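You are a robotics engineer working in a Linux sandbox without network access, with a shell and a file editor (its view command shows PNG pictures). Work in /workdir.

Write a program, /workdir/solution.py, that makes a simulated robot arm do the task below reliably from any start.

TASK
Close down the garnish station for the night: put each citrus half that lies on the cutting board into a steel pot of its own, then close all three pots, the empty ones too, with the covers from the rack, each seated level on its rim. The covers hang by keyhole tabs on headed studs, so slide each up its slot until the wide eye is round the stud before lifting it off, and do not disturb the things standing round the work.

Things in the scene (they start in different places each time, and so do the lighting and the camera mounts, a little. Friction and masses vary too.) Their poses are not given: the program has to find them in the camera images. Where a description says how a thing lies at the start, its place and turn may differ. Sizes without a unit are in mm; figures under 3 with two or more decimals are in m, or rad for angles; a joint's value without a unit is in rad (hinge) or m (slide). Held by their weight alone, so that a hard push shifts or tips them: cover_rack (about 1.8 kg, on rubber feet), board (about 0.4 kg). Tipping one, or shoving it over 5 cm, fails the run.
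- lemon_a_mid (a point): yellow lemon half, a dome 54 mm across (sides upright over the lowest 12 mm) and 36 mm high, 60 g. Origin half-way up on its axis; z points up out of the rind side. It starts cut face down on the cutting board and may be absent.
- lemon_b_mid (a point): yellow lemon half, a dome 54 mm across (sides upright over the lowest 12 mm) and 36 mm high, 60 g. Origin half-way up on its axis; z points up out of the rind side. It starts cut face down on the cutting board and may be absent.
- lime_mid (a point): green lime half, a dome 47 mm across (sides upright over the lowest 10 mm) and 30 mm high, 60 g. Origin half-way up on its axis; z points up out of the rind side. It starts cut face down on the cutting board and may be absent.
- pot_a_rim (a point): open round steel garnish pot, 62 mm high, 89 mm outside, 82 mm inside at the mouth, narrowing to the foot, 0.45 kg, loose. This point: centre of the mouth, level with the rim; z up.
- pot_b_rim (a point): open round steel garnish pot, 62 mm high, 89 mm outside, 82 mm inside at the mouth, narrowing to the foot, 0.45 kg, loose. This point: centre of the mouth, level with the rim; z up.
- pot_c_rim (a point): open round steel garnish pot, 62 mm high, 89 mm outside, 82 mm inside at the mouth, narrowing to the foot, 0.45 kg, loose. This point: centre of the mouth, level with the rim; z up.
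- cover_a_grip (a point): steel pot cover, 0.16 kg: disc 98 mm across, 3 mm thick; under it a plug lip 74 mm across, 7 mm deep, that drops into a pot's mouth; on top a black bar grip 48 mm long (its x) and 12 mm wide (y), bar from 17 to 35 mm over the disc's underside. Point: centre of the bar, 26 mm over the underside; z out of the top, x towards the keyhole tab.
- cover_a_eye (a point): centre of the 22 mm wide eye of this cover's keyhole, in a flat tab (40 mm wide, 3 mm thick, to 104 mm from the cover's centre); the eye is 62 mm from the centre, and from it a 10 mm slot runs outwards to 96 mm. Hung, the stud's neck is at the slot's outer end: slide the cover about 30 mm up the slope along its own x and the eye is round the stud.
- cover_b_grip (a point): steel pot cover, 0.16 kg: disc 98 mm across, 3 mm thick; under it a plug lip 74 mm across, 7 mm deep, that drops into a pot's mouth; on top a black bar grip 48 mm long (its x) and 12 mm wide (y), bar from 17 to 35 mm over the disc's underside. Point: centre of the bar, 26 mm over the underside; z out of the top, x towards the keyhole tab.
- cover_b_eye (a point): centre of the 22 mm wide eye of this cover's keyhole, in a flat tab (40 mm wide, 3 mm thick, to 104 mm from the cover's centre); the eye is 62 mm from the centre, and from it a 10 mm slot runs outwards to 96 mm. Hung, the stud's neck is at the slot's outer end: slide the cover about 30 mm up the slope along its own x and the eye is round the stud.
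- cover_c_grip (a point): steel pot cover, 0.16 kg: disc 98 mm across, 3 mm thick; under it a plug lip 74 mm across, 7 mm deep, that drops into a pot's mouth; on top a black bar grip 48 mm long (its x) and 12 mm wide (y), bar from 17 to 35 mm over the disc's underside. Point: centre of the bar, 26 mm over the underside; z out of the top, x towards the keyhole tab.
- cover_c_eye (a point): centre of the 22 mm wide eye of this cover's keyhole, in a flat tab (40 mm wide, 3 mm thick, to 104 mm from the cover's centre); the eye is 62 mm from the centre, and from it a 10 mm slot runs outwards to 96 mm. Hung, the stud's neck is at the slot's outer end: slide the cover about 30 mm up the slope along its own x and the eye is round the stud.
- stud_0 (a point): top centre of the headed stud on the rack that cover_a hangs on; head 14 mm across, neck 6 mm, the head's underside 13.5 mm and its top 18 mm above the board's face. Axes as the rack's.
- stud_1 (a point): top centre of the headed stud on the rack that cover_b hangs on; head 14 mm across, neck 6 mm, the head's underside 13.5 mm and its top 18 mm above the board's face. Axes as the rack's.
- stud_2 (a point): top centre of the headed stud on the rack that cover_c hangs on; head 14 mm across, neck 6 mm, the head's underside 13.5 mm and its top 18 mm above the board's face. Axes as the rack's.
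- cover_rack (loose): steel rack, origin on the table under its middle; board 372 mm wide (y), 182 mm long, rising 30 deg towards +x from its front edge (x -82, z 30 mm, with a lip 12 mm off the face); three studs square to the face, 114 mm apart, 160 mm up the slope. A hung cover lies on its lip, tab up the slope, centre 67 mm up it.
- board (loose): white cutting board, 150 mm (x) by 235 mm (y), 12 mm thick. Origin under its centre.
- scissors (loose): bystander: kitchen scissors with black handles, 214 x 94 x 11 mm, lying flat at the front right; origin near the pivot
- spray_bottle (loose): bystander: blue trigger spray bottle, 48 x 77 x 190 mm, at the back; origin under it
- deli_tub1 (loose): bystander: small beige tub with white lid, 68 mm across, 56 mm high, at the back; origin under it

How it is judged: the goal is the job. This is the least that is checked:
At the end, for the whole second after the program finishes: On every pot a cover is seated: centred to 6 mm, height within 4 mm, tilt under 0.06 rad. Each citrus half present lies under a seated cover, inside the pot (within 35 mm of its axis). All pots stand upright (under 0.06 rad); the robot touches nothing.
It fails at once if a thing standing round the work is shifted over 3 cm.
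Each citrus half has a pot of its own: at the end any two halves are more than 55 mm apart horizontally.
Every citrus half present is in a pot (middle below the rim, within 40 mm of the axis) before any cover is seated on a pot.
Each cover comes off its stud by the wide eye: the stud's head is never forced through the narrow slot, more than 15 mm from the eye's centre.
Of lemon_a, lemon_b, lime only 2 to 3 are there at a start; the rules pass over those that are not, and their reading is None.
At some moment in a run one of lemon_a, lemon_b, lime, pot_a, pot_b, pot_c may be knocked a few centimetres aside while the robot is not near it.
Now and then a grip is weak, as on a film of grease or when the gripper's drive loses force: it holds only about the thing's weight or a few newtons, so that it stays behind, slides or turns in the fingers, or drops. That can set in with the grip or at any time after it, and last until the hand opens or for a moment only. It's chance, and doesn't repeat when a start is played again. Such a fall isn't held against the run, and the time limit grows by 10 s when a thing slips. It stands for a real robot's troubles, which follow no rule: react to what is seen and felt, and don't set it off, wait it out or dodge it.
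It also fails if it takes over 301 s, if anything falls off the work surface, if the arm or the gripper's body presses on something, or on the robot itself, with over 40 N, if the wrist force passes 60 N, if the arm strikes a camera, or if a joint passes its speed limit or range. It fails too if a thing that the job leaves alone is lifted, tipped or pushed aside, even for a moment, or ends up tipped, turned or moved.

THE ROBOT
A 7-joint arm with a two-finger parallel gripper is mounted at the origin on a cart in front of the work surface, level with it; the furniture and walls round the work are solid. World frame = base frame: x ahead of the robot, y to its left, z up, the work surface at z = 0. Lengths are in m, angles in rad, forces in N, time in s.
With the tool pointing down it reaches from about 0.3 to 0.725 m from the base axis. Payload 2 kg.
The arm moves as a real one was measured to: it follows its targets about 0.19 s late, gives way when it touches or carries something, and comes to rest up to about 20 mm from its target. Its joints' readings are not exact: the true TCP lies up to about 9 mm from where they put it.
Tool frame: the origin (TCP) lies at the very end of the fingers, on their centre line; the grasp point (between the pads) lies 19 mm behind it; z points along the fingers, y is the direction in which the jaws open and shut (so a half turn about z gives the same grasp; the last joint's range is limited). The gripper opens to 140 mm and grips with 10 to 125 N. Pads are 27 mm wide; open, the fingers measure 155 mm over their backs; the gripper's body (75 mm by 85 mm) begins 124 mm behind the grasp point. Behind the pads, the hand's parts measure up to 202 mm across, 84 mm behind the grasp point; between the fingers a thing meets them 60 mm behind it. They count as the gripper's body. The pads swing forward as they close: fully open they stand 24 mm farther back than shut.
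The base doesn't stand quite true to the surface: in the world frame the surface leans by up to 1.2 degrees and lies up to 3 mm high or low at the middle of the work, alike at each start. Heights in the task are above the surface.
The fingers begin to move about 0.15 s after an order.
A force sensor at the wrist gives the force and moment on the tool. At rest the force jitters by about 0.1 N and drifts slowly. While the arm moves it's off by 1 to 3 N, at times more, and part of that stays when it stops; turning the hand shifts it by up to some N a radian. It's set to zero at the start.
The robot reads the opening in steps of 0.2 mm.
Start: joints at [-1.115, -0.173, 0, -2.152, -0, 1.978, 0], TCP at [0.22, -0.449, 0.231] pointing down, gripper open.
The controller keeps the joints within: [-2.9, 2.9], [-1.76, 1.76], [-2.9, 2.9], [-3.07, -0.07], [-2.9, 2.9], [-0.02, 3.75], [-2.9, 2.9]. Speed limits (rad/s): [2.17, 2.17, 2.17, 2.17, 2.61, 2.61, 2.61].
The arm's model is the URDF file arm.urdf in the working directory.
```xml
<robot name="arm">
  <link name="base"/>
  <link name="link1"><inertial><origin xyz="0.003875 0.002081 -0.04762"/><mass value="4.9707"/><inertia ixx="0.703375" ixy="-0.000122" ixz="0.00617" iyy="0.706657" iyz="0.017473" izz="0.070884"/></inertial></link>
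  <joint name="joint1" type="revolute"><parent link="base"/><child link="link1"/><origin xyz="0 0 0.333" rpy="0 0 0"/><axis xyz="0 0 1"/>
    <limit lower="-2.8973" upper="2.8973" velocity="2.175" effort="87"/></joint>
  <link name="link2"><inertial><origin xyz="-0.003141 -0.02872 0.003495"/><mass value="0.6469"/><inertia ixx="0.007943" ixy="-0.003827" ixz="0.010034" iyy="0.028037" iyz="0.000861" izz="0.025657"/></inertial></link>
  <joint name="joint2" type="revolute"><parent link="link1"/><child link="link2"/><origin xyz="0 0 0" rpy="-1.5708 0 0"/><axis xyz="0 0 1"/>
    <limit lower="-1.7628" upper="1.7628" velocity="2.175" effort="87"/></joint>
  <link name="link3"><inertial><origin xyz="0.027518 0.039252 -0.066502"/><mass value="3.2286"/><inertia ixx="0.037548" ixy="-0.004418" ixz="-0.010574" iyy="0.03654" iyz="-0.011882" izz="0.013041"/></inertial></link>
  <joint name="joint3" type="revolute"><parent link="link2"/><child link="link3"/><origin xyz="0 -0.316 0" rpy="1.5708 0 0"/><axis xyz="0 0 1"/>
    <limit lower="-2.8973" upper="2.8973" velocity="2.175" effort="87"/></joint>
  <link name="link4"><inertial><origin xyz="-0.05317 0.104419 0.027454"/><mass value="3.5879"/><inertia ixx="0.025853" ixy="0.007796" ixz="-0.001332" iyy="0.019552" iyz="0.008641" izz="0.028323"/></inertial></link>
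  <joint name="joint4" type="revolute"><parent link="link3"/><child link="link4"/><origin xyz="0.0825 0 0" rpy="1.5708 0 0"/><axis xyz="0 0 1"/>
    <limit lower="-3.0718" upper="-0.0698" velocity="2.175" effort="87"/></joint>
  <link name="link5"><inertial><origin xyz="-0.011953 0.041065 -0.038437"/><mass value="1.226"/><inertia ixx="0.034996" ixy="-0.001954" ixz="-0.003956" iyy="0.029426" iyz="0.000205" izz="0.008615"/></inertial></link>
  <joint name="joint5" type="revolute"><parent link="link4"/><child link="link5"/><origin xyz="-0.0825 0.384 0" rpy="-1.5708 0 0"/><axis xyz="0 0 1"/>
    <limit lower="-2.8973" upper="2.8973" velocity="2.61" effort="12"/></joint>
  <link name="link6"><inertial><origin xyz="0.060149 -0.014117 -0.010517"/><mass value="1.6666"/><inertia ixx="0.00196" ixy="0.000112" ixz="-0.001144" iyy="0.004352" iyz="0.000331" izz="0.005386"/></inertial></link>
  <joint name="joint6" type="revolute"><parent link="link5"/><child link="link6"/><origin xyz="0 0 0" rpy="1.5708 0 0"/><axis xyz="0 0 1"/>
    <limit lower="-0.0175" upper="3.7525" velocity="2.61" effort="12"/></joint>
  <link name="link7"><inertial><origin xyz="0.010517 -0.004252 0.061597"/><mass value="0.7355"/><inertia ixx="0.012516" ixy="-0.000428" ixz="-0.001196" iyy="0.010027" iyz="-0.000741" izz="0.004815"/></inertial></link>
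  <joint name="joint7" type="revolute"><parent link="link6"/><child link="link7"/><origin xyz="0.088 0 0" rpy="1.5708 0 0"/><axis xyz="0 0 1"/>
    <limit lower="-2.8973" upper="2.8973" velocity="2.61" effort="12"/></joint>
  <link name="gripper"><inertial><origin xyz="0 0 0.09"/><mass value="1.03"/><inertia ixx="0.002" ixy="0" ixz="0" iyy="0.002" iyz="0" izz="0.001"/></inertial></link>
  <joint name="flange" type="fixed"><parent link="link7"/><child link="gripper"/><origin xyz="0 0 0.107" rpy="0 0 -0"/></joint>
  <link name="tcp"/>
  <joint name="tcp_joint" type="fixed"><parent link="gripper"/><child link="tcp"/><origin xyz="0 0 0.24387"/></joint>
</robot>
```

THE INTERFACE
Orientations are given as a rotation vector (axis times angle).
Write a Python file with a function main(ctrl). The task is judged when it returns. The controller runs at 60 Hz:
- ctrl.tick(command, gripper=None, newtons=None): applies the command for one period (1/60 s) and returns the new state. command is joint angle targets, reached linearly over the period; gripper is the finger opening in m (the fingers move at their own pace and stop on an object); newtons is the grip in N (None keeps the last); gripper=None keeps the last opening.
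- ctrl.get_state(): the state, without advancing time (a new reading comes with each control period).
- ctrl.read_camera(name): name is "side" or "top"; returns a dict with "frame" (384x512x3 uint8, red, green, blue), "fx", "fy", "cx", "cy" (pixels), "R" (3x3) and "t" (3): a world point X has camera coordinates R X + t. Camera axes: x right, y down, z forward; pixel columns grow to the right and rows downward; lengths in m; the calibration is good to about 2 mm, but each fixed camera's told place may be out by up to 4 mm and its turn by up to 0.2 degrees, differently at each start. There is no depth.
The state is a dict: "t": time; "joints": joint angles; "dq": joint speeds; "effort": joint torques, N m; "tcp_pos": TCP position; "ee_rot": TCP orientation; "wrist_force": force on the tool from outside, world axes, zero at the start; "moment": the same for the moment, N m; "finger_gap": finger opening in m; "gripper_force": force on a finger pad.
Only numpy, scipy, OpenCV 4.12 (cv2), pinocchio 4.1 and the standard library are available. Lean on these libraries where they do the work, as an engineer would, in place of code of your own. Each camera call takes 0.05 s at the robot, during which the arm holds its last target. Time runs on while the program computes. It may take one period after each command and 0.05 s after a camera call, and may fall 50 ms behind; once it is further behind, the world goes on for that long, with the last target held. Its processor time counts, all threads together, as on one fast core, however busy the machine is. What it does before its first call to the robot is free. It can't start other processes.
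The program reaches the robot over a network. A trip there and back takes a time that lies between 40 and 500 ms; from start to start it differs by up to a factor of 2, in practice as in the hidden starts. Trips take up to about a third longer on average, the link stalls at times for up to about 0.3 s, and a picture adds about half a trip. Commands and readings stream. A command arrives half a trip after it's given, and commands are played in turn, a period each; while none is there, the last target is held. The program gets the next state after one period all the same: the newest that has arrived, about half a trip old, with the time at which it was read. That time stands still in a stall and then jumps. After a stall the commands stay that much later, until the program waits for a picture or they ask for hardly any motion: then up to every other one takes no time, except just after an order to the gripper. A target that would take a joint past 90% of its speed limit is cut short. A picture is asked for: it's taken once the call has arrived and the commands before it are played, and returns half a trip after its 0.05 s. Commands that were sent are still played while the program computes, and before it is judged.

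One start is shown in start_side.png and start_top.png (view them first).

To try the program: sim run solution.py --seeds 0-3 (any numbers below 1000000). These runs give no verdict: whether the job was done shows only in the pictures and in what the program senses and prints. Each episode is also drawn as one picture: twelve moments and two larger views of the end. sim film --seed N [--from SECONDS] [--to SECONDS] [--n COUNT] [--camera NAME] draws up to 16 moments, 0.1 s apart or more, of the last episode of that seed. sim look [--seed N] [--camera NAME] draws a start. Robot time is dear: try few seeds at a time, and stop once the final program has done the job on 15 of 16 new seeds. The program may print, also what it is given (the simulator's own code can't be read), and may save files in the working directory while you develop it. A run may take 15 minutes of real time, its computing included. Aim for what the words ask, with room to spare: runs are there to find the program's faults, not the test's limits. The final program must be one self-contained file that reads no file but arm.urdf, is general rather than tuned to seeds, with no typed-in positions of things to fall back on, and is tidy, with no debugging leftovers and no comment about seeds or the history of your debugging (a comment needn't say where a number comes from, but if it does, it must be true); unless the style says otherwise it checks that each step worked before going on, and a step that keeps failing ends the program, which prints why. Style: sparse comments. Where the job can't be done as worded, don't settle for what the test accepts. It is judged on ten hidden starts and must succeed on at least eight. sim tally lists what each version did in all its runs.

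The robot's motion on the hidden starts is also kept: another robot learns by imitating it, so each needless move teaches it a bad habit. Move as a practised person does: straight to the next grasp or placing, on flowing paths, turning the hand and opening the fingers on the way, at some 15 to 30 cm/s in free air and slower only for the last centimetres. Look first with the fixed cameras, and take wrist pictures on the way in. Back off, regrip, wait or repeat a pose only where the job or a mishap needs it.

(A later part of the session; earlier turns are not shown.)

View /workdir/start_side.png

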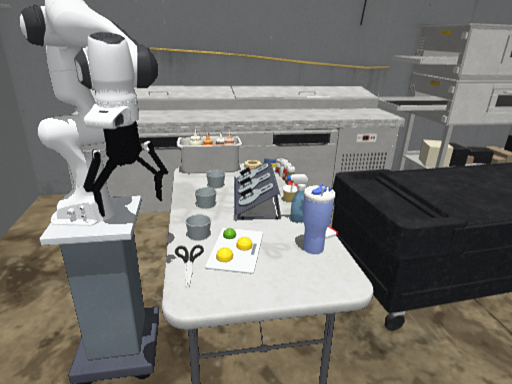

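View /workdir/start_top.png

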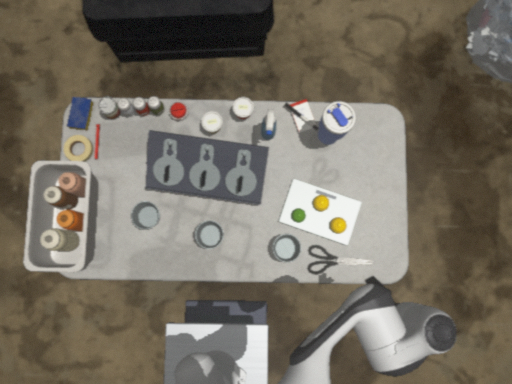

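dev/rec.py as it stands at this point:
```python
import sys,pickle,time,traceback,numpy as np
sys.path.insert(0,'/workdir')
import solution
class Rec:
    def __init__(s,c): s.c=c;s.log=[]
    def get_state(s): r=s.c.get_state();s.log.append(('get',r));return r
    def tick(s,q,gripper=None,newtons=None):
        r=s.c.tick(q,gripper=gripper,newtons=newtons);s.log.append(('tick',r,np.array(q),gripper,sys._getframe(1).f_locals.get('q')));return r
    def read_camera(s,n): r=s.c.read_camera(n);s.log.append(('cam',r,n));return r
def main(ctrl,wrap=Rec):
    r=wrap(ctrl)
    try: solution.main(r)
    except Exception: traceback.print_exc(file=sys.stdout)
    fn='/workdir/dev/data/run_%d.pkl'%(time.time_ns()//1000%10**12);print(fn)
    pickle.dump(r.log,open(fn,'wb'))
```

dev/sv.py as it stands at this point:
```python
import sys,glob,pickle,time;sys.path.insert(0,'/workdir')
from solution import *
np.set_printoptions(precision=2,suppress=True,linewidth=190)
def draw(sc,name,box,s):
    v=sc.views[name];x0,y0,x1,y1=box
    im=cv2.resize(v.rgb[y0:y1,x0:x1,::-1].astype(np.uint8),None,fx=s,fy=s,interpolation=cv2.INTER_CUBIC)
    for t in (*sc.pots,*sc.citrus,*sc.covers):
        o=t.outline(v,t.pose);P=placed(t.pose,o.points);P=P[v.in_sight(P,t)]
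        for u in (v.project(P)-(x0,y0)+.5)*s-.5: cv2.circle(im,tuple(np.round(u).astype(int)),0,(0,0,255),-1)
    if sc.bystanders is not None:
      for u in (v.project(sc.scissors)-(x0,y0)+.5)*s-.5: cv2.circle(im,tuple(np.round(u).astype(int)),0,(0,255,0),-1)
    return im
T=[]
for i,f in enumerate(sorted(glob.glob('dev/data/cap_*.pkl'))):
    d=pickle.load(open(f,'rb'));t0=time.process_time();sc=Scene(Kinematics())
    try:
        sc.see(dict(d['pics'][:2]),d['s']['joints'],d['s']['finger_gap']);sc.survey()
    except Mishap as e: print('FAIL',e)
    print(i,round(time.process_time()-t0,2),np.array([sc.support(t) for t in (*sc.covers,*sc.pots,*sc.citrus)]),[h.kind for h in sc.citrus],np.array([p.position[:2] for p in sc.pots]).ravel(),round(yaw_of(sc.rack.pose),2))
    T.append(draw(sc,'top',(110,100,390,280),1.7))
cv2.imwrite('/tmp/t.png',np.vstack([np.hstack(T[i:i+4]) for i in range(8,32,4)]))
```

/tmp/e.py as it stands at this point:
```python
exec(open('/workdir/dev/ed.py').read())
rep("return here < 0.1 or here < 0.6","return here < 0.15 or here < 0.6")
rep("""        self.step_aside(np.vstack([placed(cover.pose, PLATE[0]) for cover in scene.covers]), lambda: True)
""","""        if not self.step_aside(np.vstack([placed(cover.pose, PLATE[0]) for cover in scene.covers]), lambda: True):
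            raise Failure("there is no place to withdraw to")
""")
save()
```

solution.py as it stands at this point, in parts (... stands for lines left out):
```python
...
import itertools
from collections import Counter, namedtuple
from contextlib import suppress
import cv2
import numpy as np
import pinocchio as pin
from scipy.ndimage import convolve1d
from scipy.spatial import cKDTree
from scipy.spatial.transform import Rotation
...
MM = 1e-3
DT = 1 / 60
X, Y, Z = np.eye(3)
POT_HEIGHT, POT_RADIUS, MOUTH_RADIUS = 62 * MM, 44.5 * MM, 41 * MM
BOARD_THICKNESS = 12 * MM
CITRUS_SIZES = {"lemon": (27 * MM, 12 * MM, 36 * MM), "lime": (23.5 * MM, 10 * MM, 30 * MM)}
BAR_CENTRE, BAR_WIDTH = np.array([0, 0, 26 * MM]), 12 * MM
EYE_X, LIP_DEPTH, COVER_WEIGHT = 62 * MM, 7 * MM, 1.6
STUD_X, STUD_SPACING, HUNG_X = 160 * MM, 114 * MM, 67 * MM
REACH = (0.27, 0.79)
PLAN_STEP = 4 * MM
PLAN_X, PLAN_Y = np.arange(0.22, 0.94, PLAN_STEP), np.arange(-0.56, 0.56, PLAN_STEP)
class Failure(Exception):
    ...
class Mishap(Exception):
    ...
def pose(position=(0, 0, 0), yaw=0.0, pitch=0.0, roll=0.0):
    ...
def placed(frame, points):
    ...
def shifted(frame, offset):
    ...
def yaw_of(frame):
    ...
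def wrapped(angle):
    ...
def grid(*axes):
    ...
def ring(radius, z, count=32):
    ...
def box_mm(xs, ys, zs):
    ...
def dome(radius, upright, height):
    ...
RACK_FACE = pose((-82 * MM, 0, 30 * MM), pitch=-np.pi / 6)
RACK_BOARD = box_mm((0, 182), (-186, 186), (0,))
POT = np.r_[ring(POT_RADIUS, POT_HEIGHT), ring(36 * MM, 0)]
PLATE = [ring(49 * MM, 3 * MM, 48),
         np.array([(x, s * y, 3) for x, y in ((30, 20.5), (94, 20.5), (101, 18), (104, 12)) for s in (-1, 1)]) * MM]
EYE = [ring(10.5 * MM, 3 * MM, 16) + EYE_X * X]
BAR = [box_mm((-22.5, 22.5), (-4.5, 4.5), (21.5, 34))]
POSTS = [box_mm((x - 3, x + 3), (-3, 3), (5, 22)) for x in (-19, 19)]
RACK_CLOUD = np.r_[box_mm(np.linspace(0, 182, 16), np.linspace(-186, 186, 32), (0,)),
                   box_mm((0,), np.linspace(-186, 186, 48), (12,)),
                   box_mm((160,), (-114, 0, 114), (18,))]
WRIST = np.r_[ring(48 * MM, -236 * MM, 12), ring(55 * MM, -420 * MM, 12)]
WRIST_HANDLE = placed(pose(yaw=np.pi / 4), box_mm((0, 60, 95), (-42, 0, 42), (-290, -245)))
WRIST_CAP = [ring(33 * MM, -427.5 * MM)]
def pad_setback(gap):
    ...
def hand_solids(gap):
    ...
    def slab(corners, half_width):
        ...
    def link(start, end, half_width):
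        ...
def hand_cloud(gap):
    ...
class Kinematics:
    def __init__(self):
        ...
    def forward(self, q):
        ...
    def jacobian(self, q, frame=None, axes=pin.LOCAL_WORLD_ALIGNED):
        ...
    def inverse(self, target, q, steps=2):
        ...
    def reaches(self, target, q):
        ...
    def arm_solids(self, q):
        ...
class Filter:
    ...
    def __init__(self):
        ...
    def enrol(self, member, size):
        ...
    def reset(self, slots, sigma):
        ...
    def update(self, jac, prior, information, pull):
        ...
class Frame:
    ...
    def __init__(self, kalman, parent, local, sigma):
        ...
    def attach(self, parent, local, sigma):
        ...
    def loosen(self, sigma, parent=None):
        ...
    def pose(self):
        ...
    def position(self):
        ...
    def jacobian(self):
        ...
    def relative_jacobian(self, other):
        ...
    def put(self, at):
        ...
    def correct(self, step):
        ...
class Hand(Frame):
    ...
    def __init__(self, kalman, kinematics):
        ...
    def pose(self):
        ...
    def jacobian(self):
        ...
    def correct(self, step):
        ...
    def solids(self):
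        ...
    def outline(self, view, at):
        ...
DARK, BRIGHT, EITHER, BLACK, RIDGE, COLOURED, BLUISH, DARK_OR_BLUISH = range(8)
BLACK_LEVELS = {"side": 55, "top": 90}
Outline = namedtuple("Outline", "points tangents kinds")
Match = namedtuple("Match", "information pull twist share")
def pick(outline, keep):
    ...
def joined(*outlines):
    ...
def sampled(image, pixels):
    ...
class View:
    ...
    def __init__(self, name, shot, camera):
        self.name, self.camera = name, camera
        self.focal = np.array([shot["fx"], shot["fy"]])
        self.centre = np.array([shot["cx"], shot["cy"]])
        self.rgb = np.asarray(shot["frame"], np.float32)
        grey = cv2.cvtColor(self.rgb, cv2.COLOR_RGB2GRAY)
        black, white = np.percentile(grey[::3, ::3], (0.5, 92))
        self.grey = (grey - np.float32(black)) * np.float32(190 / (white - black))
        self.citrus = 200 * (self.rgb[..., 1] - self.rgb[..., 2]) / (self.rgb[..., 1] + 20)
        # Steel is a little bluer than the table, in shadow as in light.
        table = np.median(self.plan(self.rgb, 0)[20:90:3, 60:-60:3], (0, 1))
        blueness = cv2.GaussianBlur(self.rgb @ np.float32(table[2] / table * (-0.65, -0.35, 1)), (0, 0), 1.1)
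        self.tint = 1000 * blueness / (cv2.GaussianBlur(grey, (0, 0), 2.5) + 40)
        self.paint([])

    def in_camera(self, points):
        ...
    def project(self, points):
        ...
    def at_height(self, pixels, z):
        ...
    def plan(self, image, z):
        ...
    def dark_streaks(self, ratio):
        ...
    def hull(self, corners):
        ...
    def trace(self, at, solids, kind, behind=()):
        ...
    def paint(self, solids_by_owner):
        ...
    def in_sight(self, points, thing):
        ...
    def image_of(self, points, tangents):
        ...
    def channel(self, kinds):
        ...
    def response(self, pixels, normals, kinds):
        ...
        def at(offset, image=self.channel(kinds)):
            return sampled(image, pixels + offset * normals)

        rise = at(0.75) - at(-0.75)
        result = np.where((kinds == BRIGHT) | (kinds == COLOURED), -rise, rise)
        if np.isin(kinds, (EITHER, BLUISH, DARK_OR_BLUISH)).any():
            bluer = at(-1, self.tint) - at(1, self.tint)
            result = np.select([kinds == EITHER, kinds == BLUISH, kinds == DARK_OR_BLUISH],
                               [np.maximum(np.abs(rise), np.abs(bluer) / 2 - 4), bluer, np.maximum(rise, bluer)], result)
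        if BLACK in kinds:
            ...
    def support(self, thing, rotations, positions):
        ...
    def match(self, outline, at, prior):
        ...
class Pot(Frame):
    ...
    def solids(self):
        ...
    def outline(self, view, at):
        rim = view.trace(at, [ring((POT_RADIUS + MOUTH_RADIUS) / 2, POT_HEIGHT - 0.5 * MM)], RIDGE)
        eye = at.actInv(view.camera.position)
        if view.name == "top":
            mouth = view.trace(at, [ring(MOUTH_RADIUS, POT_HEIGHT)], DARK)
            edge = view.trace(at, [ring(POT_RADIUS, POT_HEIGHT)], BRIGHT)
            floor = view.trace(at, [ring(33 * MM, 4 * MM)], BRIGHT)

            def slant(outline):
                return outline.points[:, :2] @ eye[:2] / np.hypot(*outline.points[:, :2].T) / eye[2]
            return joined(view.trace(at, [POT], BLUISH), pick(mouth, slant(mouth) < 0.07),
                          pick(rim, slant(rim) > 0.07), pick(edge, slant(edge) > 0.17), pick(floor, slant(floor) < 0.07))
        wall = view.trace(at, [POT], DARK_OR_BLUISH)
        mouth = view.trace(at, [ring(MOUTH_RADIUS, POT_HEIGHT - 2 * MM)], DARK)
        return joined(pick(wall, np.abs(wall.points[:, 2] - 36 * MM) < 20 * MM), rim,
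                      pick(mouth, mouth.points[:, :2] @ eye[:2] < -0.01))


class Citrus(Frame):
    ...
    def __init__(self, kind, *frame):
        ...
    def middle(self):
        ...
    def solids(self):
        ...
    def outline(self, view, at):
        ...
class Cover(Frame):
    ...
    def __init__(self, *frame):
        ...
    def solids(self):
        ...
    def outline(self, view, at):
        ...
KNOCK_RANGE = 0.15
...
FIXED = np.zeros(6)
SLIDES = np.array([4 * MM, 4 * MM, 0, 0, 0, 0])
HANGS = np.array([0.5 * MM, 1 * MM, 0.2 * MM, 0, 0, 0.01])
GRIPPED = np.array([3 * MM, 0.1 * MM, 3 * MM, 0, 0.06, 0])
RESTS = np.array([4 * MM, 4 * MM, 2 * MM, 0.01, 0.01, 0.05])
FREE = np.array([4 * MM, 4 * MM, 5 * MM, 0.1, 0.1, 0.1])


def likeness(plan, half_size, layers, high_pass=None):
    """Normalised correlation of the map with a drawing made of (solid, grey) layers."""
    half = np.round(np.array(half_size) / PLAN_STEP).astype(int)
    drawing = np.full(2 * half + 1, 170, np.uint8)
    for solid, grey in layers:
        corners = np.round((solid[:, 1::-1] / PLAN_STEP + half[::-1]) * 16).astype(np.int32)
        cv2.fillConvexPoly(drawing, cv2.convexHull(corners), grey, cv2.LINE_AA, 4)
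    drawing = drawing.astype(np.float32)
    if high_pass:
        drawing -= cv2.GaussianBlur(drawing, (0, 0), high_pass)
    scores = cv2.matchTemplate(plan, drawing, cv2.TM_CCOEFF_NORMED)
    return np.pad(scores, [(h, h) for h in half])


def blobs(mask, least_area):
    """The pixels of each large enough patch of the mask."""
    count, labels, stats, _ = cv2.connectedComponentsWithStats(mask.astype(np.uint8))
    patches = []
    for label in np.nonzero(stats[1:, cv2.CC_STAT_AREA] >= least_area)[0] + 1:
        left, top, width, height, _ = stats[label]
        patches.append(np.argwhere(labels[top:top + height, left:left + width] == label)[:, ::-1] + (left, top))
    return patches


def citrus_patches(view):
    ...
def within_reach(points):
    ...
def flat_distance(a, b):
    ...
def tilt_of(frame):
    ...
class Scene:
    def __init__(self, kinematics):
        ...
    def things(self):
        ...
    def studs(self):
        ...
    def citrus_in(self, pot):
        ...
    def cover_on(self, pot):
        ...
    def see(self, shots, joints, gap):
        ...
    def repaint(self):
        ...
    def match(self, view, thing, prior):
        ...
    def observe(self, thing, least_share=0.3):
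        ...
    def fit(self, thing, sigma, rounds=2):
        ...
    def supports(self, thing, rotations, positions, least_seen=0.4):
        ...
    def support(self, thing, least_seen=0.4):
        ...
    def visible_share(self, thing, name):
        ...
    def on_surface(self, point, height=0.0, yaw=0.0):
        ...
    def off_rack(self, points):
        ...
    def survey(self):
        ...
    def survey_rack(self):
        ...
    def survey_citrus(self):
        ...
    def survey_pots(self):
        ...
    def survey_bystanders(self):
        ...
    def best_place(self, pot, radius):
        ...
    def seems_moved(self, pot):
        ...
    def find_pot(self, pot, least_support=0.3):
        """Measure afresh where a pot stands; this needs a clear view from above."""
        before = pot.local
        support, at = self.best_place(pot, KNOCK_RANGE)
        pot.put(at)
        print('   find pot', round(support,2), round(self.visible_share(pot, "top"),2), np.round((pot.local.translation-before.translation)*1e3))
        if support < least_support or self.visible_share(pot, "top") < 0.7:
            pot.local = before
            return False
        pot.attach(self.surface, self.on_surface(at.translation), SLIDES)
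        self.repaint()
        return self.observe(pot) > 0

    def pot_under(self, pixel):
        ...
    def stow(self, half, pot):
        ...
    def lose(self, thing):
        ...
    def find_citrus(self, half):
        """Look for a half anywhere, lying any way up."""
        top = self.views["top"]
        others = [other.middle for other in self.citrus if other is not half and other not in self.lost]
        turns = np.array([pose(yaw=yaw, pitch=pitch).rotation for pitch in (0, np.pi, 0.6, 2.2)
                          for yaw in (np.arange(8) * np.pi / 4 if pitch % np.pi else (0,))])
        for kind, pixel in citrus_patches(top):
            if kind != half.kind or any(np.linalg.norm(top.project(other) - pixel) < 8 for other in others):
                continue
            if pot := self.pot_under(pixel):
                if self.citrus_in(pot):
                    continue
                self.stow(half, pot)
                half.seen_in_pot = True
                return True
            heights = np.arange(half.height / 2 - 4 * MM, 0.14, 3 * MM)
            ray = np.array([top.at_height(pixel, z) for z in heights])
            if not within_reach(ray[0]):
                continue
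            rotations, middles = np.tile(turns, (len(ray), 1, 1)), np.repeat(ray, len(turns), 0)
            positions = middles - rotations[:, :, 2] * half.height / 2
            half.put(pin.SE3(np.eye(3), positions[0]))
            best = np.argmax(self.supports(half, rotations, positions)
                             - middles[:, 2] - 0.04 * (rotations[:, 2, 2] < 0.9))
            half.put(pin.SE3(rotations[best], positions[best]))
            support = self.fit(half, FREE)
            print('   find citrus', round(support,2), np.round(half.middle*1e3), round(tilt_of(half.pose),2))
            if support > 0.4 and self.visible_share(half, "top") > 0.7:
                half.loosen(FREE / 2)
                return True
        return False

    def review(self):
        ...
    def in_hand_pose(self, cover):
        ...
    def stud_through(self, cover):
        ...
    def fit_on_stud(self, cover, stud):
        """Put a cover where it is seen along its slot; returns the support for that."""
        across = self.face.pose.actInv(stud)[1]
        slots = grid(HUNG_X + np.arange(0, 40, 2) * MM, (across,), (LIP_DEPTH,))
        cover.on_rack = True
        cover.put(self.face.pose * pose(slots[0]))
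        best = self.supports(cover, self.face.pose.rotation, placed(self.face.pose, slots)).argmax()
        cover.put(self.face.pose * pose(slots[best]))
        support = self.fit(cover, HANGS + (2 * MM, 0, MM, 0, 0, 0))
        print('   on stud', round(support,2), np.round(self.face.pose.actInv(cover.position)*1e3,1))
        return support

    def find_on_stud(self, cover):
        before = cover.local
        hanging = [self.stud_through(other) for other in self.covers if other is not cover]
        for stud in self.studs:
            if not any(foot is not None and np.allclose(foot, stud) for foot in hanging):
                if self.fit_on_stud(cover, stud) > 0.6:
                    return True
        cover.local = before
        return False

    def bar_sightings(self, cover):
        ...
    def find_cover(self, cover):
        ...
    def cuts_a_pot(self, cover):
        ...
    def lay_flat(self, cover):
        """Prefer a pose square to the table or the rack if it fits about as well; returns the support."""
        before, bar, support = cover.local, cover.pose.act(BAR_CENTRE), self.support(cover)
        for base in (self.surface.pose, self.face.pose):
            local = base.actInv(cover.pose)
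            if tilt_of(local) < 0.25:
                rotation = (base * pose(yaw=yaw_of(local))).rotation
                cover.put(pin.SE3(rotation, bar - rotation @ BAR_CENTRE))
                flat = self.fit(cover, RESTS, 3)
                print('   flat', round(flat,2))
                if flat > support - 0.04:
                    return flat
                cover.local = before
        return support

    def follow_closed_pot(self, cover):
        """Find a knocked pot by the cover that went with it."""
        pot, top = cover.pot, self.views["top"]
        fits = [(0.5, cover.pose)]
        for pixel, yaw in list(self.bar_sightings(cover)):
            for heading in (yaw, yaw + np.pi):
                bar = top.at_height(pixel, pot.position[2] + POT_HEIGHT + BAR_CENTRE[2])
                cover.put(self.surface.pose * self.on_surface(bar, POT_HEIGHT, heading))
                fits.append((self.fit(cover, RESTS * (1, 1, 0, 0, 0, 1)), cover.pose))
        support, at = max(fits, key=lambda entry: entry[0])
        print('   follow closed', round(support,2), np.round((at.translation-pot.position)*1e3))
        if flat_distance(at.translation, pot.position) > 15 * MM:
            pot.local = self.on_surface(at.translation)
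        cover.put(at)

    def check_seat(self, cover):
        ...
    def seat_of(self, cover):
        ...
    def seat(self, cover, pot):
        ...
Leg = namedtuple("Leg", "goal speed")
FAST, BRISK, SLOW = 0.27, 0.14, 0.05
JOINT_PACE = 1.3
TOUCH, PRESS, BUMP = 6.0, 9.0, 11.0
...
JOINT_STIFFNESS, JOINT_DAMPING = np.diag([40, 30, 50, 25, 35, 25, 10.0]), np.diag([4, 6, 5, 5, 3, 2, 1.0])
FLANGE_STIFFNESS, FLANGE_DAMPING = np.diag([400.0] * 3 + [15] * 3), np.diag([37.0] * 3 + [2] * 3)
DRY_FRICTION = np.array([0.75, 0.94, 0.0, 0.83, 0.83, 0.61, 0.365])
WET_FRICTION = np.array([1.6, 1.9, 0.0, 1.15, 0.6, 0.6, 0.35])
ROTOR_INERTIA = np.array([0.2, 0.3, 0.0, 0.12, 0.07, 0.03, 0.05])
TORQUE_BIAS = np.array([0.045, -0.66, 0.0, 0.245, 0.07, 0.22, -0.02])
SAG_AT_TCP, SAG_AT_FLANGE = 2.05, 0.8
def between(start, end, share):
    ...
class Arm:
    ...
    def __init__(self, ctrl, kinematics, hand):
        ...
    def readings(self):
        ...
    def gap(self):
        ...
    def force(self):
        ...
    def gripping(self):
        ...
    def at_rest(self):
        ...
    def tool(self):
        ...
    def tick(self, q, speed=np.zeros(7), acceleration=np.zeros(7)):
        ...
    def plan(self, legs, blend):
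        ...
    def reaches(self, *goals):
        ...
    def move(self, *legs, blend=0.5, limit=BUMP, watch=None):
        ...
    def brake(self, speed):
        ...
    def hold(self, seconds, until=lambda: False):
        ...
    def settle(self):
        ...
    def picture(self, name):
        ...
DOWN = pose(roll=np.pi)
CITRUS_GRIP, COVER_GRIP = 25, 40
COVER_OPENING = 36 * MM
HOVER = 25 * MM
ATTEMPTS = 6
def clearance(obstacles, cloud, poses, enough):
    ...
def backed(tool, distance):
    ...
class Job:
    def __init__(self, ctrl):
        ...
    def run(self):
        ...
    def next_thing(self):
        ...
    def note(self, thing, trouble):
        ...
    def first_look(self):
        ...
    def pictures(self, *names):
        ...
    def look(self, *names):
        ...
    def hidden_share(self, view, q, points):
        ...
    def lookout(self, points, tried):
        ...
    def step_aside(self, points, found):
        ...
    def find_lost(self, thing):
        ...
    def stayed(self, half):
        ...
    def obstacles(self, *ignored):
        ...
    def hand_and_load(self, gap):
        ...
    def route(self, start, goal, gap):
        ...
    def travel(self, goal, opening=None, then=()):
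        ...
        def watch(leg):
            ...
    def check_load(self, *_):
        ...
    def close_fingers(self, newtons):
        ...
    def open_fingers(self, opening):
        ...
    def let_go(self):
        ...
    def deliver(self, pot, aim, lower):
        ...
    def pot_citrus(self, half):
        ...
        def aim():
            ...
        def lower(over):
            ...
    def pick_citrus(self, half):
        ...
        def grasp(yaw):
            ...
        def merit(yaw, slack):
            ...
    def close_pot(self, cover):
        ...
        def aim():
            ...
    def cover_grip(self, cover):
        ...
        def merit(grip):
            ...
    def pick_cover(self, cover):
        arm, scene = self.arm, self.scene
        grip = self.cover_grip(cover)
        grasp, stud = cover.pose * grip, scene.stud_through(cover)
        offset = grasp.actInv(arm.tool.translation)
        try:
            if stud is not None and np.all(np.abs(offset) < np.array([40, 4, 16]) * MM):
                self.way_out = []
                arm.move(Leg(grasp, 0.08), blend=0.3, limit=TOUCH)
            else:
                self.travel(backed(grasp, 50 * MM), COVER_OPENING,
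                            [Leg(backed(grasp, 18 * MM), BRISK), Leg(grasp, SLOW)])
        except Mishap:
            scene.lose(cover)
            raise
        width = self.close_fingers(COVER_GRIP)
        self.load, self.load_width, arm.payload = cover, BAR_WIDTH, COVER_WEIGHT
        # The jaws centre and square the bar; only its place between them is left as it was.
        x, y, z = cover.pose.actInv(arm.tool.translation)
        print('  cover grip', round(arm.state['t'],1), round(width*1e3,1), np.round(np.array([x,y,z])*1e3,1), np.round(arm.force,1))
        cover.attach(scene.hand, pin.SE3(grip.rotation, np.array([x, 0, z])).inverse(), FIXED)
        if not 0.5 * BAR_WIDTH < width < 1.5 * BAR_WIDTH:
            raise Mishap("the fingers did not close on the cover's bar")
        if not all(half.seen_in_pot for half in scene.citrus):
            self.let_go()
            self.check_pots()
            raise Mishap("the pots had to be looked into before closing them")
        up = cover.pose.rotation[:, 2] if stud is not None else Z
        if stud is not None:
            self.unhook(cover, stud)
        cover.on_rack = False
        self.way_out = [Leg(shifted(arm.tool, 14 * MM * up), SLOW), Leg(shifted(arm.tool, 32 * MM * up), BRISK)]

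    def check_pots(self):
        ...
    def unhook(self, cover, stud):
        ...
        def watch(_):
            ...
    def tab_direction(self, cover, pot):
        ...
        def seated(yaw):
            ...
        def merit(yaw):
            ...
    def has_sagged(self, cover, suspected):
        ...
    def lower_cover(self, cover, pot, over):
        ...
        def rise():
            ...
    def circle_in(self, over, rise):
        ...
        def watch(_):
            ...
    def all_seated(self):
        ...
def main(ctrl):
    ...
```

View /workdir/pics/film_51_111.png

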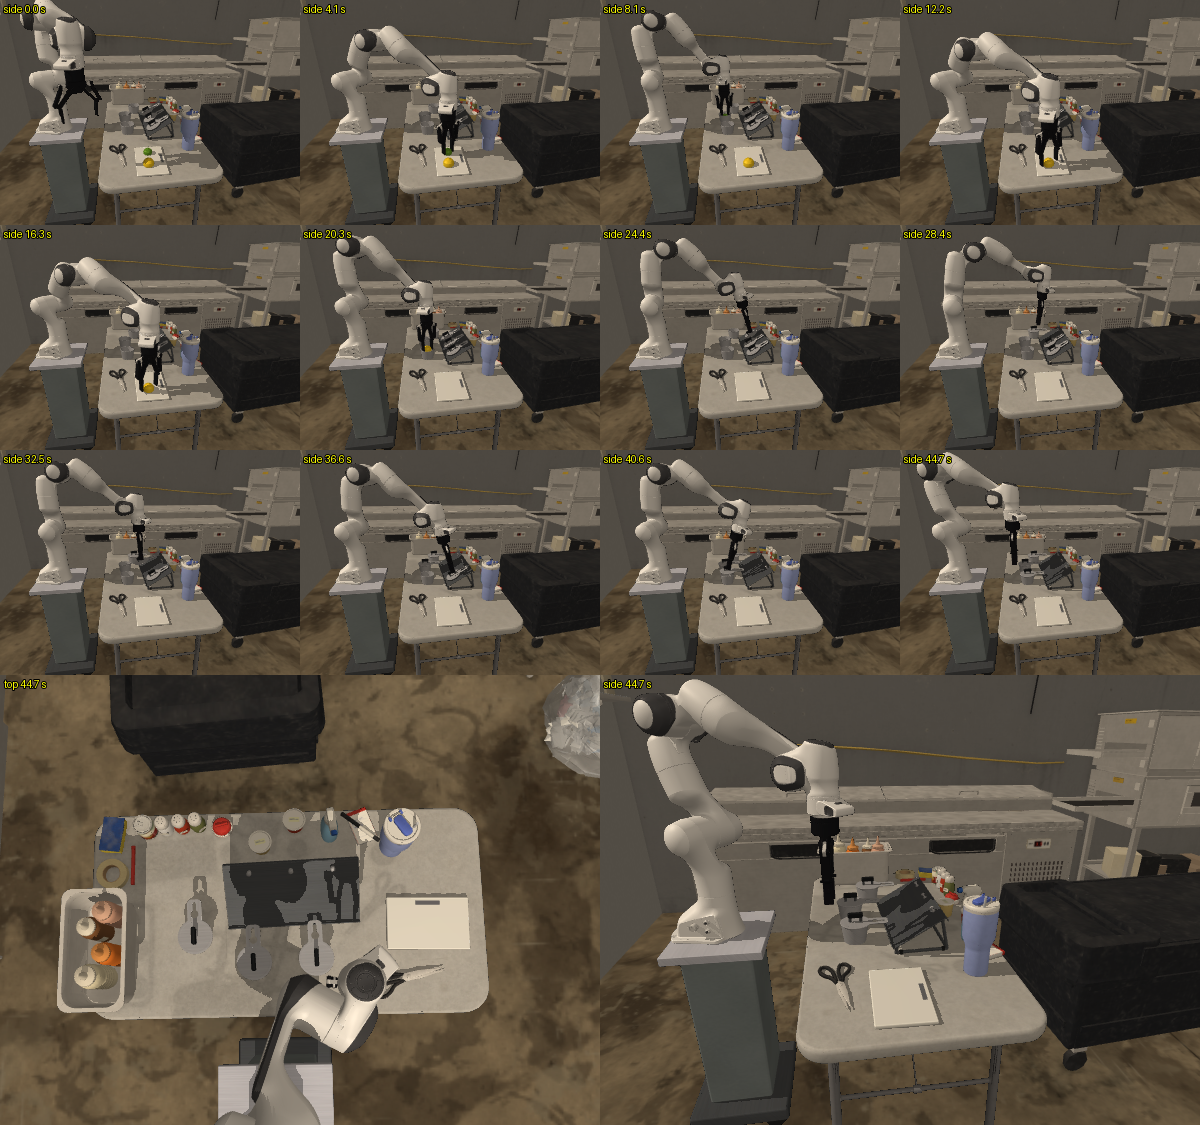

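```bash
cd /workdir && cat > dev/dry.py <<'E'
# Dry run on captured starts with an ideal arm and no new pictures.
import sys,glob,pickle,time;sys.path.insert(0,'/workdir')
import solution as S
from solution import *
import builtins
class C:
    def __init__(s,d): s.d=d;s.s=dict(d['s']);s.s['dq']=np.zeros(7);s.s['wrist_force']=np.zeros(3)
    def get_state(s): return dict(s.s)
    def read_camera(s,n): return dict(s.d['pics'][:2])[n]
for i,f in enumerate(sorted(glob.glob('dev/data/cap_*.pkl'))):
    j=Job(C(pickle.load(open(f,'rb'))));j.first_look();sc=j.scene;top=sc.views['top'];k=j.kinematics
    pots=sorted(sc.pots,key=lambda p:p.position[1]);cov=max(sc.covers,key=lambda c:c.position[1])
    q=k.inverse(pose((*pots[0].position[:2],.1))*DOWN,j.arm.readings,12);j.arm.state['joints']=q;j.arm.q=q;j.arm.state['finger_gap']=.03
    g=cov.pose*j.cover_grip(cov);q=k.inverse(g,q,12)
    print(i,len(sc.citrus),round(cov.position[1],2),[(round(p.position[1],2).item(),round(j.hidden_share(top,q,placed(p.pose,ring(.02,.03))),2).item()) for p in pots])
E
python dev/dry.py
```

```text
0 3 0.13 [(-0.13, 0.0), (0.05, 0.84), (0.21, 1.0)]
1 3 0.22 [(-0.14, 0.0), (0.06, 0.0), (0.31, 1.0)]
2 2 0.15 [(-0.1, 0.0), (0.1, 1.0), (0.26, 1.0)]
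3 3 0.05 [(-0.07, 0.0), (0.06, 1.0), (0.28, 0.0)]
4 2 0.2 [(-0.17, 0.0), (0.04, 0.0), (0.16, 1.0)]
5 2 0.2 [(-0.19, 0.0), (0.01, 0.0), (0.2, 1.0)]
6 3 0.1 [(-0.04, 0.0), (0.13, 1.0), (0.31, 0.0)]
7 3 0.22 [(-0.16, 0.0), (-0.01, 0.0), (0.26, 1.0)]
8 3 0.17 [(-0.21, 0.0), (0.11, 1.0), (0.25, 1.0)]
9 2 0.17 [(-0.14, 0.0), (0.11, 1.0), (0.3, 0.88)]
10 2 0.08 [(-0.21, 0.0), (0.17, 1.0), (0.27, 0.0)]
11 3 0.28 [(-0.06, 0.0), (0.11, 0.0), (0.28, 1.0)]
12 2 0.15 [(-0.07, 0.0), (0.12, 1.0), (0.21, 1.0)]
13 2 0.06 [(-0.15, 0.0), (-0.02, 0.69), (0.19, 1.0)]
14 3 0.27 [(-0.09, 0.0), (0.04, 0.0), (0.18, 0.72)]
15 2 0.2 [(-0.1, 0.0), (0.07, 0.0), (0.21, 1.0)]
16 3 0.1 [(-0.19, 0.0), (0.05, 1.0), (0.2, 1.0)]
17 2 0.21 [(-0.17, 0.0), (-0.04, 0.0), (0.27, 1.0)]
18 2 0.18 [(-0.24, 0.0), (0.08, 0.66), (0.28, 1.0)]
19 2 0.05 [(-0.13, 0.0), (0.05, 1.0), (0.21, 0.0)]
20 2 0.21 [(-0.14, 0.0), (0.14, 1.0), (0.29, 1.0)]
21 3 0.17 [(-0.21, 0.0), (-0.08, 0.0), (0.24, 1.0)]
22 2 0.23 [(-0.11, 0.0), (0.08, 0.0), (0.27, 1.0)]
23 2 0.14 [(-0.1, 0.0), (0.13, 1.0), (0.27, 1.0)]
24 2 0.19 [(-0.24, 0.0), (-0.01, 0.0), (0.22, 1.0)]
25 2 0.15 [(-0.13, 0.0), (0.08, 0.84), (0.25, 1.0)]
26 2 0.18 [(-0.22, 0.0), (-0.03, 0.0), (0.18, 1.0)]
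27 2 0.22 [(-0.21, 0.0), (-0.03, 0.0), (0.12, 0.5)]
28 2 0.03 [(-0.18, 0.0), (0.01, 1.0), (0.21, 0.0)]
29 3 0.16 [(-0.1, 0.0), (0.09, 1.0), (0.21, 1.0)]
30 3 0.15 [(-0.12, 0.0), (0.09, 1.0), (0.28, 1.0)]
31 2 0.13 [(-0.12, 0.0), (0.04, 0.75), (0.28, 0.41)]
```

```bash
cd /workdir && cat > dev/knock.py <<'E'
# Test harness: displaces beliefs (to the program the same as a knock) and slackens one grip on the stud.
import sys,random,time,numpy as np
sys.path.insert(0,'/workdir');sys.path.insert(0,'/workdir/dev')
import rec,solution as S
rng=np.random.default_rng(time.time_ns());N=dict(c=0,v=0,u=0,d=0);slack=[0]
def nudge(t,r,name,ang=None):
    a=rng.uniform(0,6.28) if ang is None else ang;d=r*np.array([np.cos(a),np.sin(a),0]);t.local=S.shifted(t.local,d);print('KNOCK',name,np.round(d*1e3))
pc,cp,uh,dl,so=S.Job.pick_citrus,S.Job.close_pot,S.Job.unhook,S.Job.deliver,S.Scene.seems_moved
def pick(s,h):
    N['c']+=1
    if N['c']==2: nudge(h,rng.uniform(.02,.05),'citrus')
    pc(s,h)
def close(s,c):
    closed=[p for p in s.scene.pots if s.scene.cover_on(p)]
    if len(closed)==2 and not N['v']: N['v']=1;nudge(closed[rng.integers(2)],.05,'closed pot',np.pi+rng.uniform(-1,1))
    cp(s,c)
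def unhook(s,c,st):
    N['u']+=1
    if N['u']==2: slack[0]=rng.integers(18,34)
    uh(s,c,st)
def deliver(s,pot,aim,lower):
    if s.load in s.scene.covers:
        N['d']+=1
        if N['d']==1:
            nudge(pot,.008,'pot (small)');S.Scene.seems_moved=lambda s,p:False
            if rng.random()<.5: s.setbacks[s.load,pot]=1;print('SPIRAL')
    dl(s,pot,aim,lower);S.Scene.seems_moved=so
S.Job.pick_citrus,S.Job.close_pot,S.Job.unhook,S.Job.deliver=pick,close,unhook,deliver
class Inj(rec.Rec):
    def tick(s,q,gripper=None,newtons=None):
        if slack[0]>0:
            slack[0]-=1
            if slack[0]<12: gripper=.016
        return super().tick(q,gripper,newtons)
def main(ctrl): rec.main(ctrl,Inj)
E
sim run dev/knock.py --seeds 102,104,112,114 2>&1 | cut -c1-170
```

```text
seed 102: ran (65.72 s, 0.96 s of it while the program computed)
  peaks (forces smoothed over 0.04 s; joint_speed as a share of its limit): {'wrist_N': 7.64, 'joint_speed': 0.57}
  printed:
      citrus grip 4.0 51.4 [ -1.   -0.  -11.6]
    KNOCK citrus [15. 43.  0.]
    12.1 s: the lemon half has moved
       find citrus 0.99 [ 585. -345.   25.] 0.04
       moved? ['side', 'top'] 0.08
       find pot 0.55 1.0 [55. 48.  0.]
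      citrus grip 17.4 51.6 [  0.3   0.5 -12.2]
    18.3 s: the thing slipped out of the fingers
      citrus grip 21.6 51.4 [  0.2   0.5 -12.1]
      citrus grip 30.2 44.5 [ 0.6  0.5 -9.9]
      cover grip 37.5 10.4 [ 3.  -0.8 13.5] [-1.9 -0.3  1.2]
       on stud 0.75 [ 98.9 113.7   6.8]
      eye 0.7 [ 0.   0.3 -0.1] [-0.1  0.1 -1.6]
    KNOCK pot (small) [-5.  6.  0.]
    SPIRAL
       in hand 0.43 0.02 [ 0.9  0.9 -7.5]
      lowered 41.8 -1.2 3.5 [ 2.  -1.  60.8]
      cover grip 44.9 10.4 [ 2.9 -0.4 13.4] [-2.  -0.   1.4]
    45.8 s: the grip on the cover went slack
       on stud 0.49 [66.5 -0.2  6.8]
       on stud 0.04 [ 81.9 113.8   8. ]
       on stud 0.77 [66.9 -1.3  6.9]
       seat [150.5 -60.3  69.4] 0.524
      cover grip 50.9 10.4 [ 2.8 -0.3 13.4] [-2.2  0.1  2.7]
       on stud 0.67 [97.6 -0.1  7.3]
      eye 0.1 [ 0.6 -0.   0.3] [-0.3  0.  -2. ]
       in hand 0.49 -0.03 [ 0.4  1.  -7.6]
      lowered 54.9 -1.3 4.7 [ 1.1 -0.3 60.7]
    KNOCK closed pot [-32. -39.   0.]
      cover grip 57.7 10.4 [ 2.8 -0.1 13.4] [-2.3  0.1  1.4]
       on stud 0.69 [  98.4 -114.     7.5]
      eye -0.1 [-0.4  0.2 -0.4] [-0.3  0.  -1.7]
       in hand 0.32 0.02 [-0.5 -1.7 36. ]
      lowered 62.1 -2.0 3.9 [ 1.3 -0.3 60. ]
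       follow closed 0.72 [34. 37. 62.]
       final 0.6
       seat [ 1.4 -1.2 59.7] 0.022
       final 0.72
       seat [ 0.1  0.4 61.2] 0.012
       final 0.73
       seat [ 3.6 -1.3 60.9] 0.015
    Done: the citrus is in the pots and all three covers are seated.
    /workdir/dev/data/run_220144909430.pkl
seed 104: ran (55.33 s, 0.72 s of it while the program computed)
  peaks (forces smoothed over 0.04 s; joint_speed as a share of its limit): {'wrist_N': 7.66, 'joint_speed': 0.43}
  printed:
      citrus grip 3.7 51.6 [ -0.6   0.1 -12.1]
    KNOCK citrus [-22. -40.   0.]
    11.3 s: the lemon half has moved
       find citrus 1.0 [ 525. -417.   25.] 0.02
      citrus grip 16.4 51.4 [  0.4   0.8 -12.2]
      cover grip 23.1 10.4 [ 3.3 -0.8 13.5] [-1.4  0.3  1.6]
       on stud 0.62 [ 98.6 113.6   7. ]
      eye 0.2 [-0.3  0.1 -0.2] [-0.3  0.3 -1.5]
    KNOCK pot (small) [8. 0. 0.]
    SPIRAL
       in hand 0.43 0.01 [ 0.8  0.5 -6.9]
      lowered 27.3 5.3 8.2 [ 1.3 -0.1 67.3]
      cover grip 34.9 10.4 [ 3.  -0.2 13.4] [-2.1  0.6  3. ]
    35.8 s: the grip on the cover went slack
       on stud 0.51 [66.3 -0.2  6.7]
       on stud 0.04 [ 81.6 113.9   7.8]
       on stud 0.77 [66.6 -1.1  6.9]
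       seat [130.6 -85.5  69.3] 0.524
      cover grip 41.0 10.4 [ 3.  -0.  13.3] [-2.4  0.9  3.6]
       on stud 0.7 [98.  -0.   7.1]
      eye 0.1 [0.  0.1 0. ] [-0.   0.5 -1.8]
       in hand 0.48 -0.02 [-0.2  0.4 13.6]
      lowered 44.9 -0.9 4.7 [ 1.2 -0.2 61.1]
    KNOCK closed pot [-38. -32.   0.]
       follow closed 0.61 [34. 33. 62.]
      cover grip 47.7 10.4 [ 2.9 -0.  13.3] [-2.1  0.8  2.2]
       on stud 0.63 [  98.3 -114.     7.5]
      eye 0.0 [-0.2 -0.3 -0.1] [-0.1  0.2 -1.7]
       in hand 0.46 0.0 [  0.1  -0.7 -11.1]
      lowered 51.5 -1.6 5.1 [ 1.3 -0.2 60.4]
       final 0.63
       seat [ 1.9 -1.4 60.6] 0.015
       final 0.69
       seat [ 2.5 -0.6 60.5] 0.001
       final 0.62
       seat [ 0.   0.6 60.4] 0.014
    Done: the citrus is in the pots and all three covers are seated.
    /workdir/dev/data/run_220120311208.pkl
seed 112: ran (56.44 s, 0.78 s of it while the program computed)
  peaks (forces smoothed over 0.04 s; joint_speed as a share of its limit): {'wrist_N': 7.78, 'joint_speed': 0.4}
  printed:
      citrus grip 4.0 51.6 [ -0.1   0.4 -12.1]
    KNOCK citrus [ 14. -45.   0.]
    11.6 s: the lemon half has moved
       find citrus 1.0 [ 498. -398.   26.] 0.06
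      citrus grip 16.7 51.4 [  0.3   0.8 -12.2]
      cover grip 23.5 10.4 [ 3.3 -1.  13.4] [-1.3  0.1  1.6]
       on stud 0.71 [ 99.5 113.6   7.4]
      eye 0.7 [-0.5  0.2 -0.4] [-0.   0.1 -1.3]
    KNOCK pot (small) [7. 3. 0.]
       in hand 0.48 0.01 [  1.    1.  -31.3]
      lowered 27.6 5.4 7.4 [ 1.7  0.7 67.4]
    27.6 s: the cover did not seat
       find pot 0.57 1.0 [-8. -4.  0.]
       in hand 0.39 0.04 [  1.9   0.5 -33. ]
      lowered 33.1 -1.2 2.4 [ 1.5  0.5 60.8]
      cover grip 36.1 10.4 [ 3.  -0.2 13.4] [-1.9  0.4  2.5]
    36.8 s: the grip on the cover went slack
       on stud 0.54 [66.5 -0.4  6.8]
       on stud 0.03 [ 80.7 114.2   8. ]
       on stud 0.81 [66.9 -1.1  7. ]
       seat [159.5 -42.9  69.5] 0.524
      cover grip 42.0 10.4 [ 3.  -0.1 13.3] [-1.9  0.3  2. ]
       on stud 0.71 [98.7 -0.1  7.1]
      eye 0.7 [0.1 0.2 0.1] [ 0.1  0.1 -1.9]
       in hand 0.42 -0.02 [ -2.2  -2.  118.2]
      lowered 45.9 -1.5 5.2 [ 1.3 -0.1 60.5]
    KNOCK closed pot [-47.  16.   0.]
       follow closed 0.72 [ 51. -17.  62.]
      cover grip 48.7 10.4 [ 2.9 -0.1 13.3] [-1.6  0.1  2. ]
       on stud 0.7 [  98.4 -114.     7.5]
      eye 0.2 [-0.2 -0.2  0.1] [ 0.   0.1 -1.5]
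      lowered 52.6 -1.5 4.6 [ 1.2 -0.3 60.5]
       final 0.64
       seat [ 2.3 -0.4 60.7] 0.02
       final 0.69
       seat [ 2.9 -0.2 61.5] 0.033
       final 0.72
       seat [ 0.2  0.3 61. ] 0.021
    Done: the citrus is in the pots and all three covers are seated.
    /workdir/dev/data/run_220117538072.pkl
seed 114: ran (60.91 s, 0.78 s of it while the program computed)
  peaks (forces smoothed over 0.04 s; joint_speed as a share of its limit): {'wrist_N': 7.71, 'joint_speed': 0.42}
  printed:
      citrus grip 3.9 51.4 [ -0.6   0.1 -11.9]
    KNOCK citrus [-19.  35.   0.]
    10.8 s: the lemon half has moved
       find citrus 1.0 [ 517. -385.   26.] 0.02
      citrus grip 15.7 51.6 [  0.4   0.8 -12.2]
      cover grip 22.0 10.1 [ 3.  -0.7 13.5] [-2.3  0.6  2.2]
    22.5 s: the grip on the cover went slack
       on stud 0.53 [ 67.2 112.9   6.2]
       on stud 0.82 [ 67.1 112.3   6.1]
       seat [170.5  13.3  68.8] 0.524
      cover grip 27.8 10.4 [ 2.9 -0.3 13.4] [-2.1  1.   1.8]
    28.7 s: the grip on the cover went slack
       on stud 0.54 [ 67.5 113.6   5.6]
       on stud 0.81 [ 67.  111.8   6. ]
       seat [170.4  12.9  68.7] 0.524
      cover grip 33.9 10.4 [ 2.9 -0.3 13.4] [-2.3  1.   2. ]
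       on stud 0.71 [ 98.4 113.9   7. ]
      eye 0.2 [-0.1  0.3 -0.2] [-0.6  0.6 -1.7]
    KNOCK pot (small) [5. 6. 0.]
       in hand 0.3 0.05 [-1.6 -1.  82.2]
      lowered 37.9 5.8 7.4 [ 1.6  0.5 67.8]
    37.9 s: the cover did not seat
       find pot 0.68 1.0 [-5. -5. -0.]
       in hand 0.31 0.06 [  1.7   2.3 -20.7]
      lowered 43.4 -1.0 3.1 [ 1.3  0.1 61. ]
      cover grip 46.5 10.4 [ 2.9 -0.2 13.4] [-2.3  0.6  2.4]
       on stud 0.63 [98.9 -0.1  7.4]
      eye 0.6 [-0.2 -0.  -0.2] [-0.3  0.6 -1.7]
       in hand 0.47 -0.01 [ 0.5 -2.1 -2.1]
      lowered 50.4 -0.5 5.2 [ 1.3 -0.1 61.5]
    KNOCK closed pot [-35. -35.   0.]
       follow closed 0.73 [38. 33. 62.]
      cover grip 53.4 10.4 [ 2.8 -0.  13.4] [-2.1  0.4  2.1]
       on stud 0.72 [  97.8 -114.1    7.4]
      eye -0.6 [-0.4  0.3 -0.3] [-0.3  0.4 -1.7]
       in hand 0.49 -0.01 [ 0.3 -0.4 -7.9]
      lowered 57.3 -1.0 4.9 [ 1.2 -0.3 61. ]
       final 0.76
       seat [ 1.8 -1.2 61.5] 0.016
       final 0.72
       seat [ 2.6 -0.9 60.8] 0.024
       final 0.72
       seat [ 0.1  0.3 61.7] 0.022
    Done: the citrus is in the pots and all three covers are seated.
    /workdir/dev/data/run_220150482880.pkl
seed 102 drawn, picture: /workdir/pics/film_55_102.png
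seed 104 drawn, picture: /workdir/pics/film_55_104.png
seed 112 drawn, picture: /workdir/pics/film_55_112.png
seed 114 drawn, picture: /workdir/pics/film_55_114.png
4 run
```

```bash
cd /workdir && cp solution.py dev/sol_debug.py && cat > /tmp/e.py <<'E'
import re
exec(open('/workdir/dev/ed.py').read())
s=''.join(l for l in s.splitlines(True) if not re.search(r"print\('  ",l))
rep("if self.fit_on_stud(cover, stud) > 0.6:","if self.fit_on_stud(cover, stud) > 0.42:")
rep("""        support = self.fit(cover, HANGS + (2 * MM, 0, MM, 0, 0, 0))
        return support
""","""        return self.fit(cover, HANGS + (2 * MM, 0, MM, 0, 0, 0))
""")
rep("""        support, at = max(fits, key=lambda entry: entry[0])
""","""        _, at = max(fits, key=lambda entry: entry[0])
""")
rep("""            support = self.fit(half, FREE)
            if support > 0.4 and""","""            if self.fit(half, FREE) > 0.4 and""")
rep("""                flat = self.fit(cover, RESTS, 3)
                if flat > support - 0.04:""","""                if (flat := self.fit(cover, RESTS, 3)) > support - 0.04:""")
rep("x, y, z = cover.pose.actInv(arm.tool.translation)","x, _, z = cover.pose.actInv(arm.tool.translation)")
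rep("""        count, labels, stats""".strip(),"_, labels, stats")
rep("""        before = pot.local
        support, at = self.best_place(pot, KNOCK_RANGE)""","""        before = pot.local
        support, at = self.best_place(pot, KNOCK_RANGE)""")
rep('''def likeness(plan, half_size, layers, high_pass=None):
    """Normalised correlation of the map with a drawing made of (solid, grey) layers."""''','''def likeness(plan, half_size, layers, high_pass=None):
    """Normalised correlation of the map with a drawing of (solid, grey) layers on a light ground."""''')
rep("""                               [np.maximum(np.abs(rise), np.abs(bluer) / 2 - 4), bluer, np.maximum(rise, bluer)], result)""",
"""                               [np.maximum(np.abs(rise), np.abs(bluer) / 2 - 4), bluer, np.maximum(rise, bluer)],
                               result)""")
rep("""            return joined(view.trace(at, [POT], BLUISH), pick(mouth, slant(mouth) < 0.07),
                          pick(rim, slant(rim) > 0.07), pick(edge, slant(edge) > 0.17), pick(floor, slant(floor) < 0.07))""",
"""            return joined(view.trace(at, [POT], BLUISH),
                          pick(mouth, slant(mouth) < 0.07), pick(rim, slant(rim) > 0.07),
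                          pick(edge, slant(edge) > 0.17), pick(floor, slant(floor) < 0.07))""")
rep("""        table = np.median(self.plan(self.rgb, 0)[20:90:3, 60:-60:3], (0, 1))
""","""        table = np.median(self.plan(self.rgb, 0)[PLAN_X < 0.58][::3, np.abs(PLAN_Y) < 0.32], (0, 1))
""")
save()
E
python /tmp/e.py; grep -n "print(" solution.py; awk 'length>120{print FILENAME": "FNR}' solution.py; python -m pyflakes solution.py 2>&1 | head; python - <<'E'
import ast,re
src=open('/workdir/solution.py').read();t=ast.parse(src)
names=set()
for n in ast.walk(t):
    if isinstance(n,(ast.FunctionDef,ast.ClassDef)): names.add(n.name)
    if isinstance(n,ast.Name) and isinstance(n.ctx,ast.Store): names.add(n.id)
    if isinstance(n,ast.Attribute) and isinstance(n.ctx,ast.Store): names.add(n.attr)
print([n for n in names if len(re.findall(r'\b'+n+r'\b',src))<2])
for f in ast.walk(t):
    if isinstance(f,ast.FunctionDef):
        st={n.id for n in ast.walk(f) if isinstance(n,ast.Name) and isinstance(n.ctx,ast.Store)}|{a.arg for a in f.args.args};ld={n.id for n in ast.walk(f) if isinstance(n,ast.Name) and isinstance(n.ctx,ast.Load)}
        if st-ld-{'_','self'}: print(f.name,st-ld-{'_','self'})
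E
python dev/sv.py | awk '{print $1,$2}' | tr '\n' ' '; grep -n "#" solution.py | grep -v -- "# --"
```

```text
1220:        print(f"{self.arm.state['t']:.1f} s: {trouble}")
1608:            print(f"{arm.state['t']:.1f} s: the cover has shifted in the fingers")
1660:        print("Done: the citrus is in the pots and all three covers are seated.")
1662:        print(f"Stopped: {reason}.")
['main']
0 0.29 1 0.27 2 0.23 3 0.25 4 0.25 5 0.28 6 0.26 7 0.25 8 0.26 9 0.26 10 0.26 11 0.26 12 0.25 13 0.26 14 0.25 15 0.25 16 0.27 17 0.27 18 0.26 19 0.24 20 0.27 21 0.26 22 0.25 23 0.22 24 0.25 25 0.24 26 0.26 27 0.24 28 0.25 29 0.23 30 0.24 31 0.23 83:# Solids are convex, given by their corners. A cover's origin is the middle of its underside.
310:        # Steel is a little bluer than the table, in shadow as in light.
539:# Standard deviations along and about a thing's own axes.
1001:        # A level cover at rim height far off its pot's last place has been knocked along with it.
1019:# The arm's impedance servo and friction, identified from its logged joint torques.
1417:        # The pot narrows, so the fingers go only as deep as leaves them room to open.
1525:        # The jaws centre and square the bar; only its place between them is left as it was.
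```

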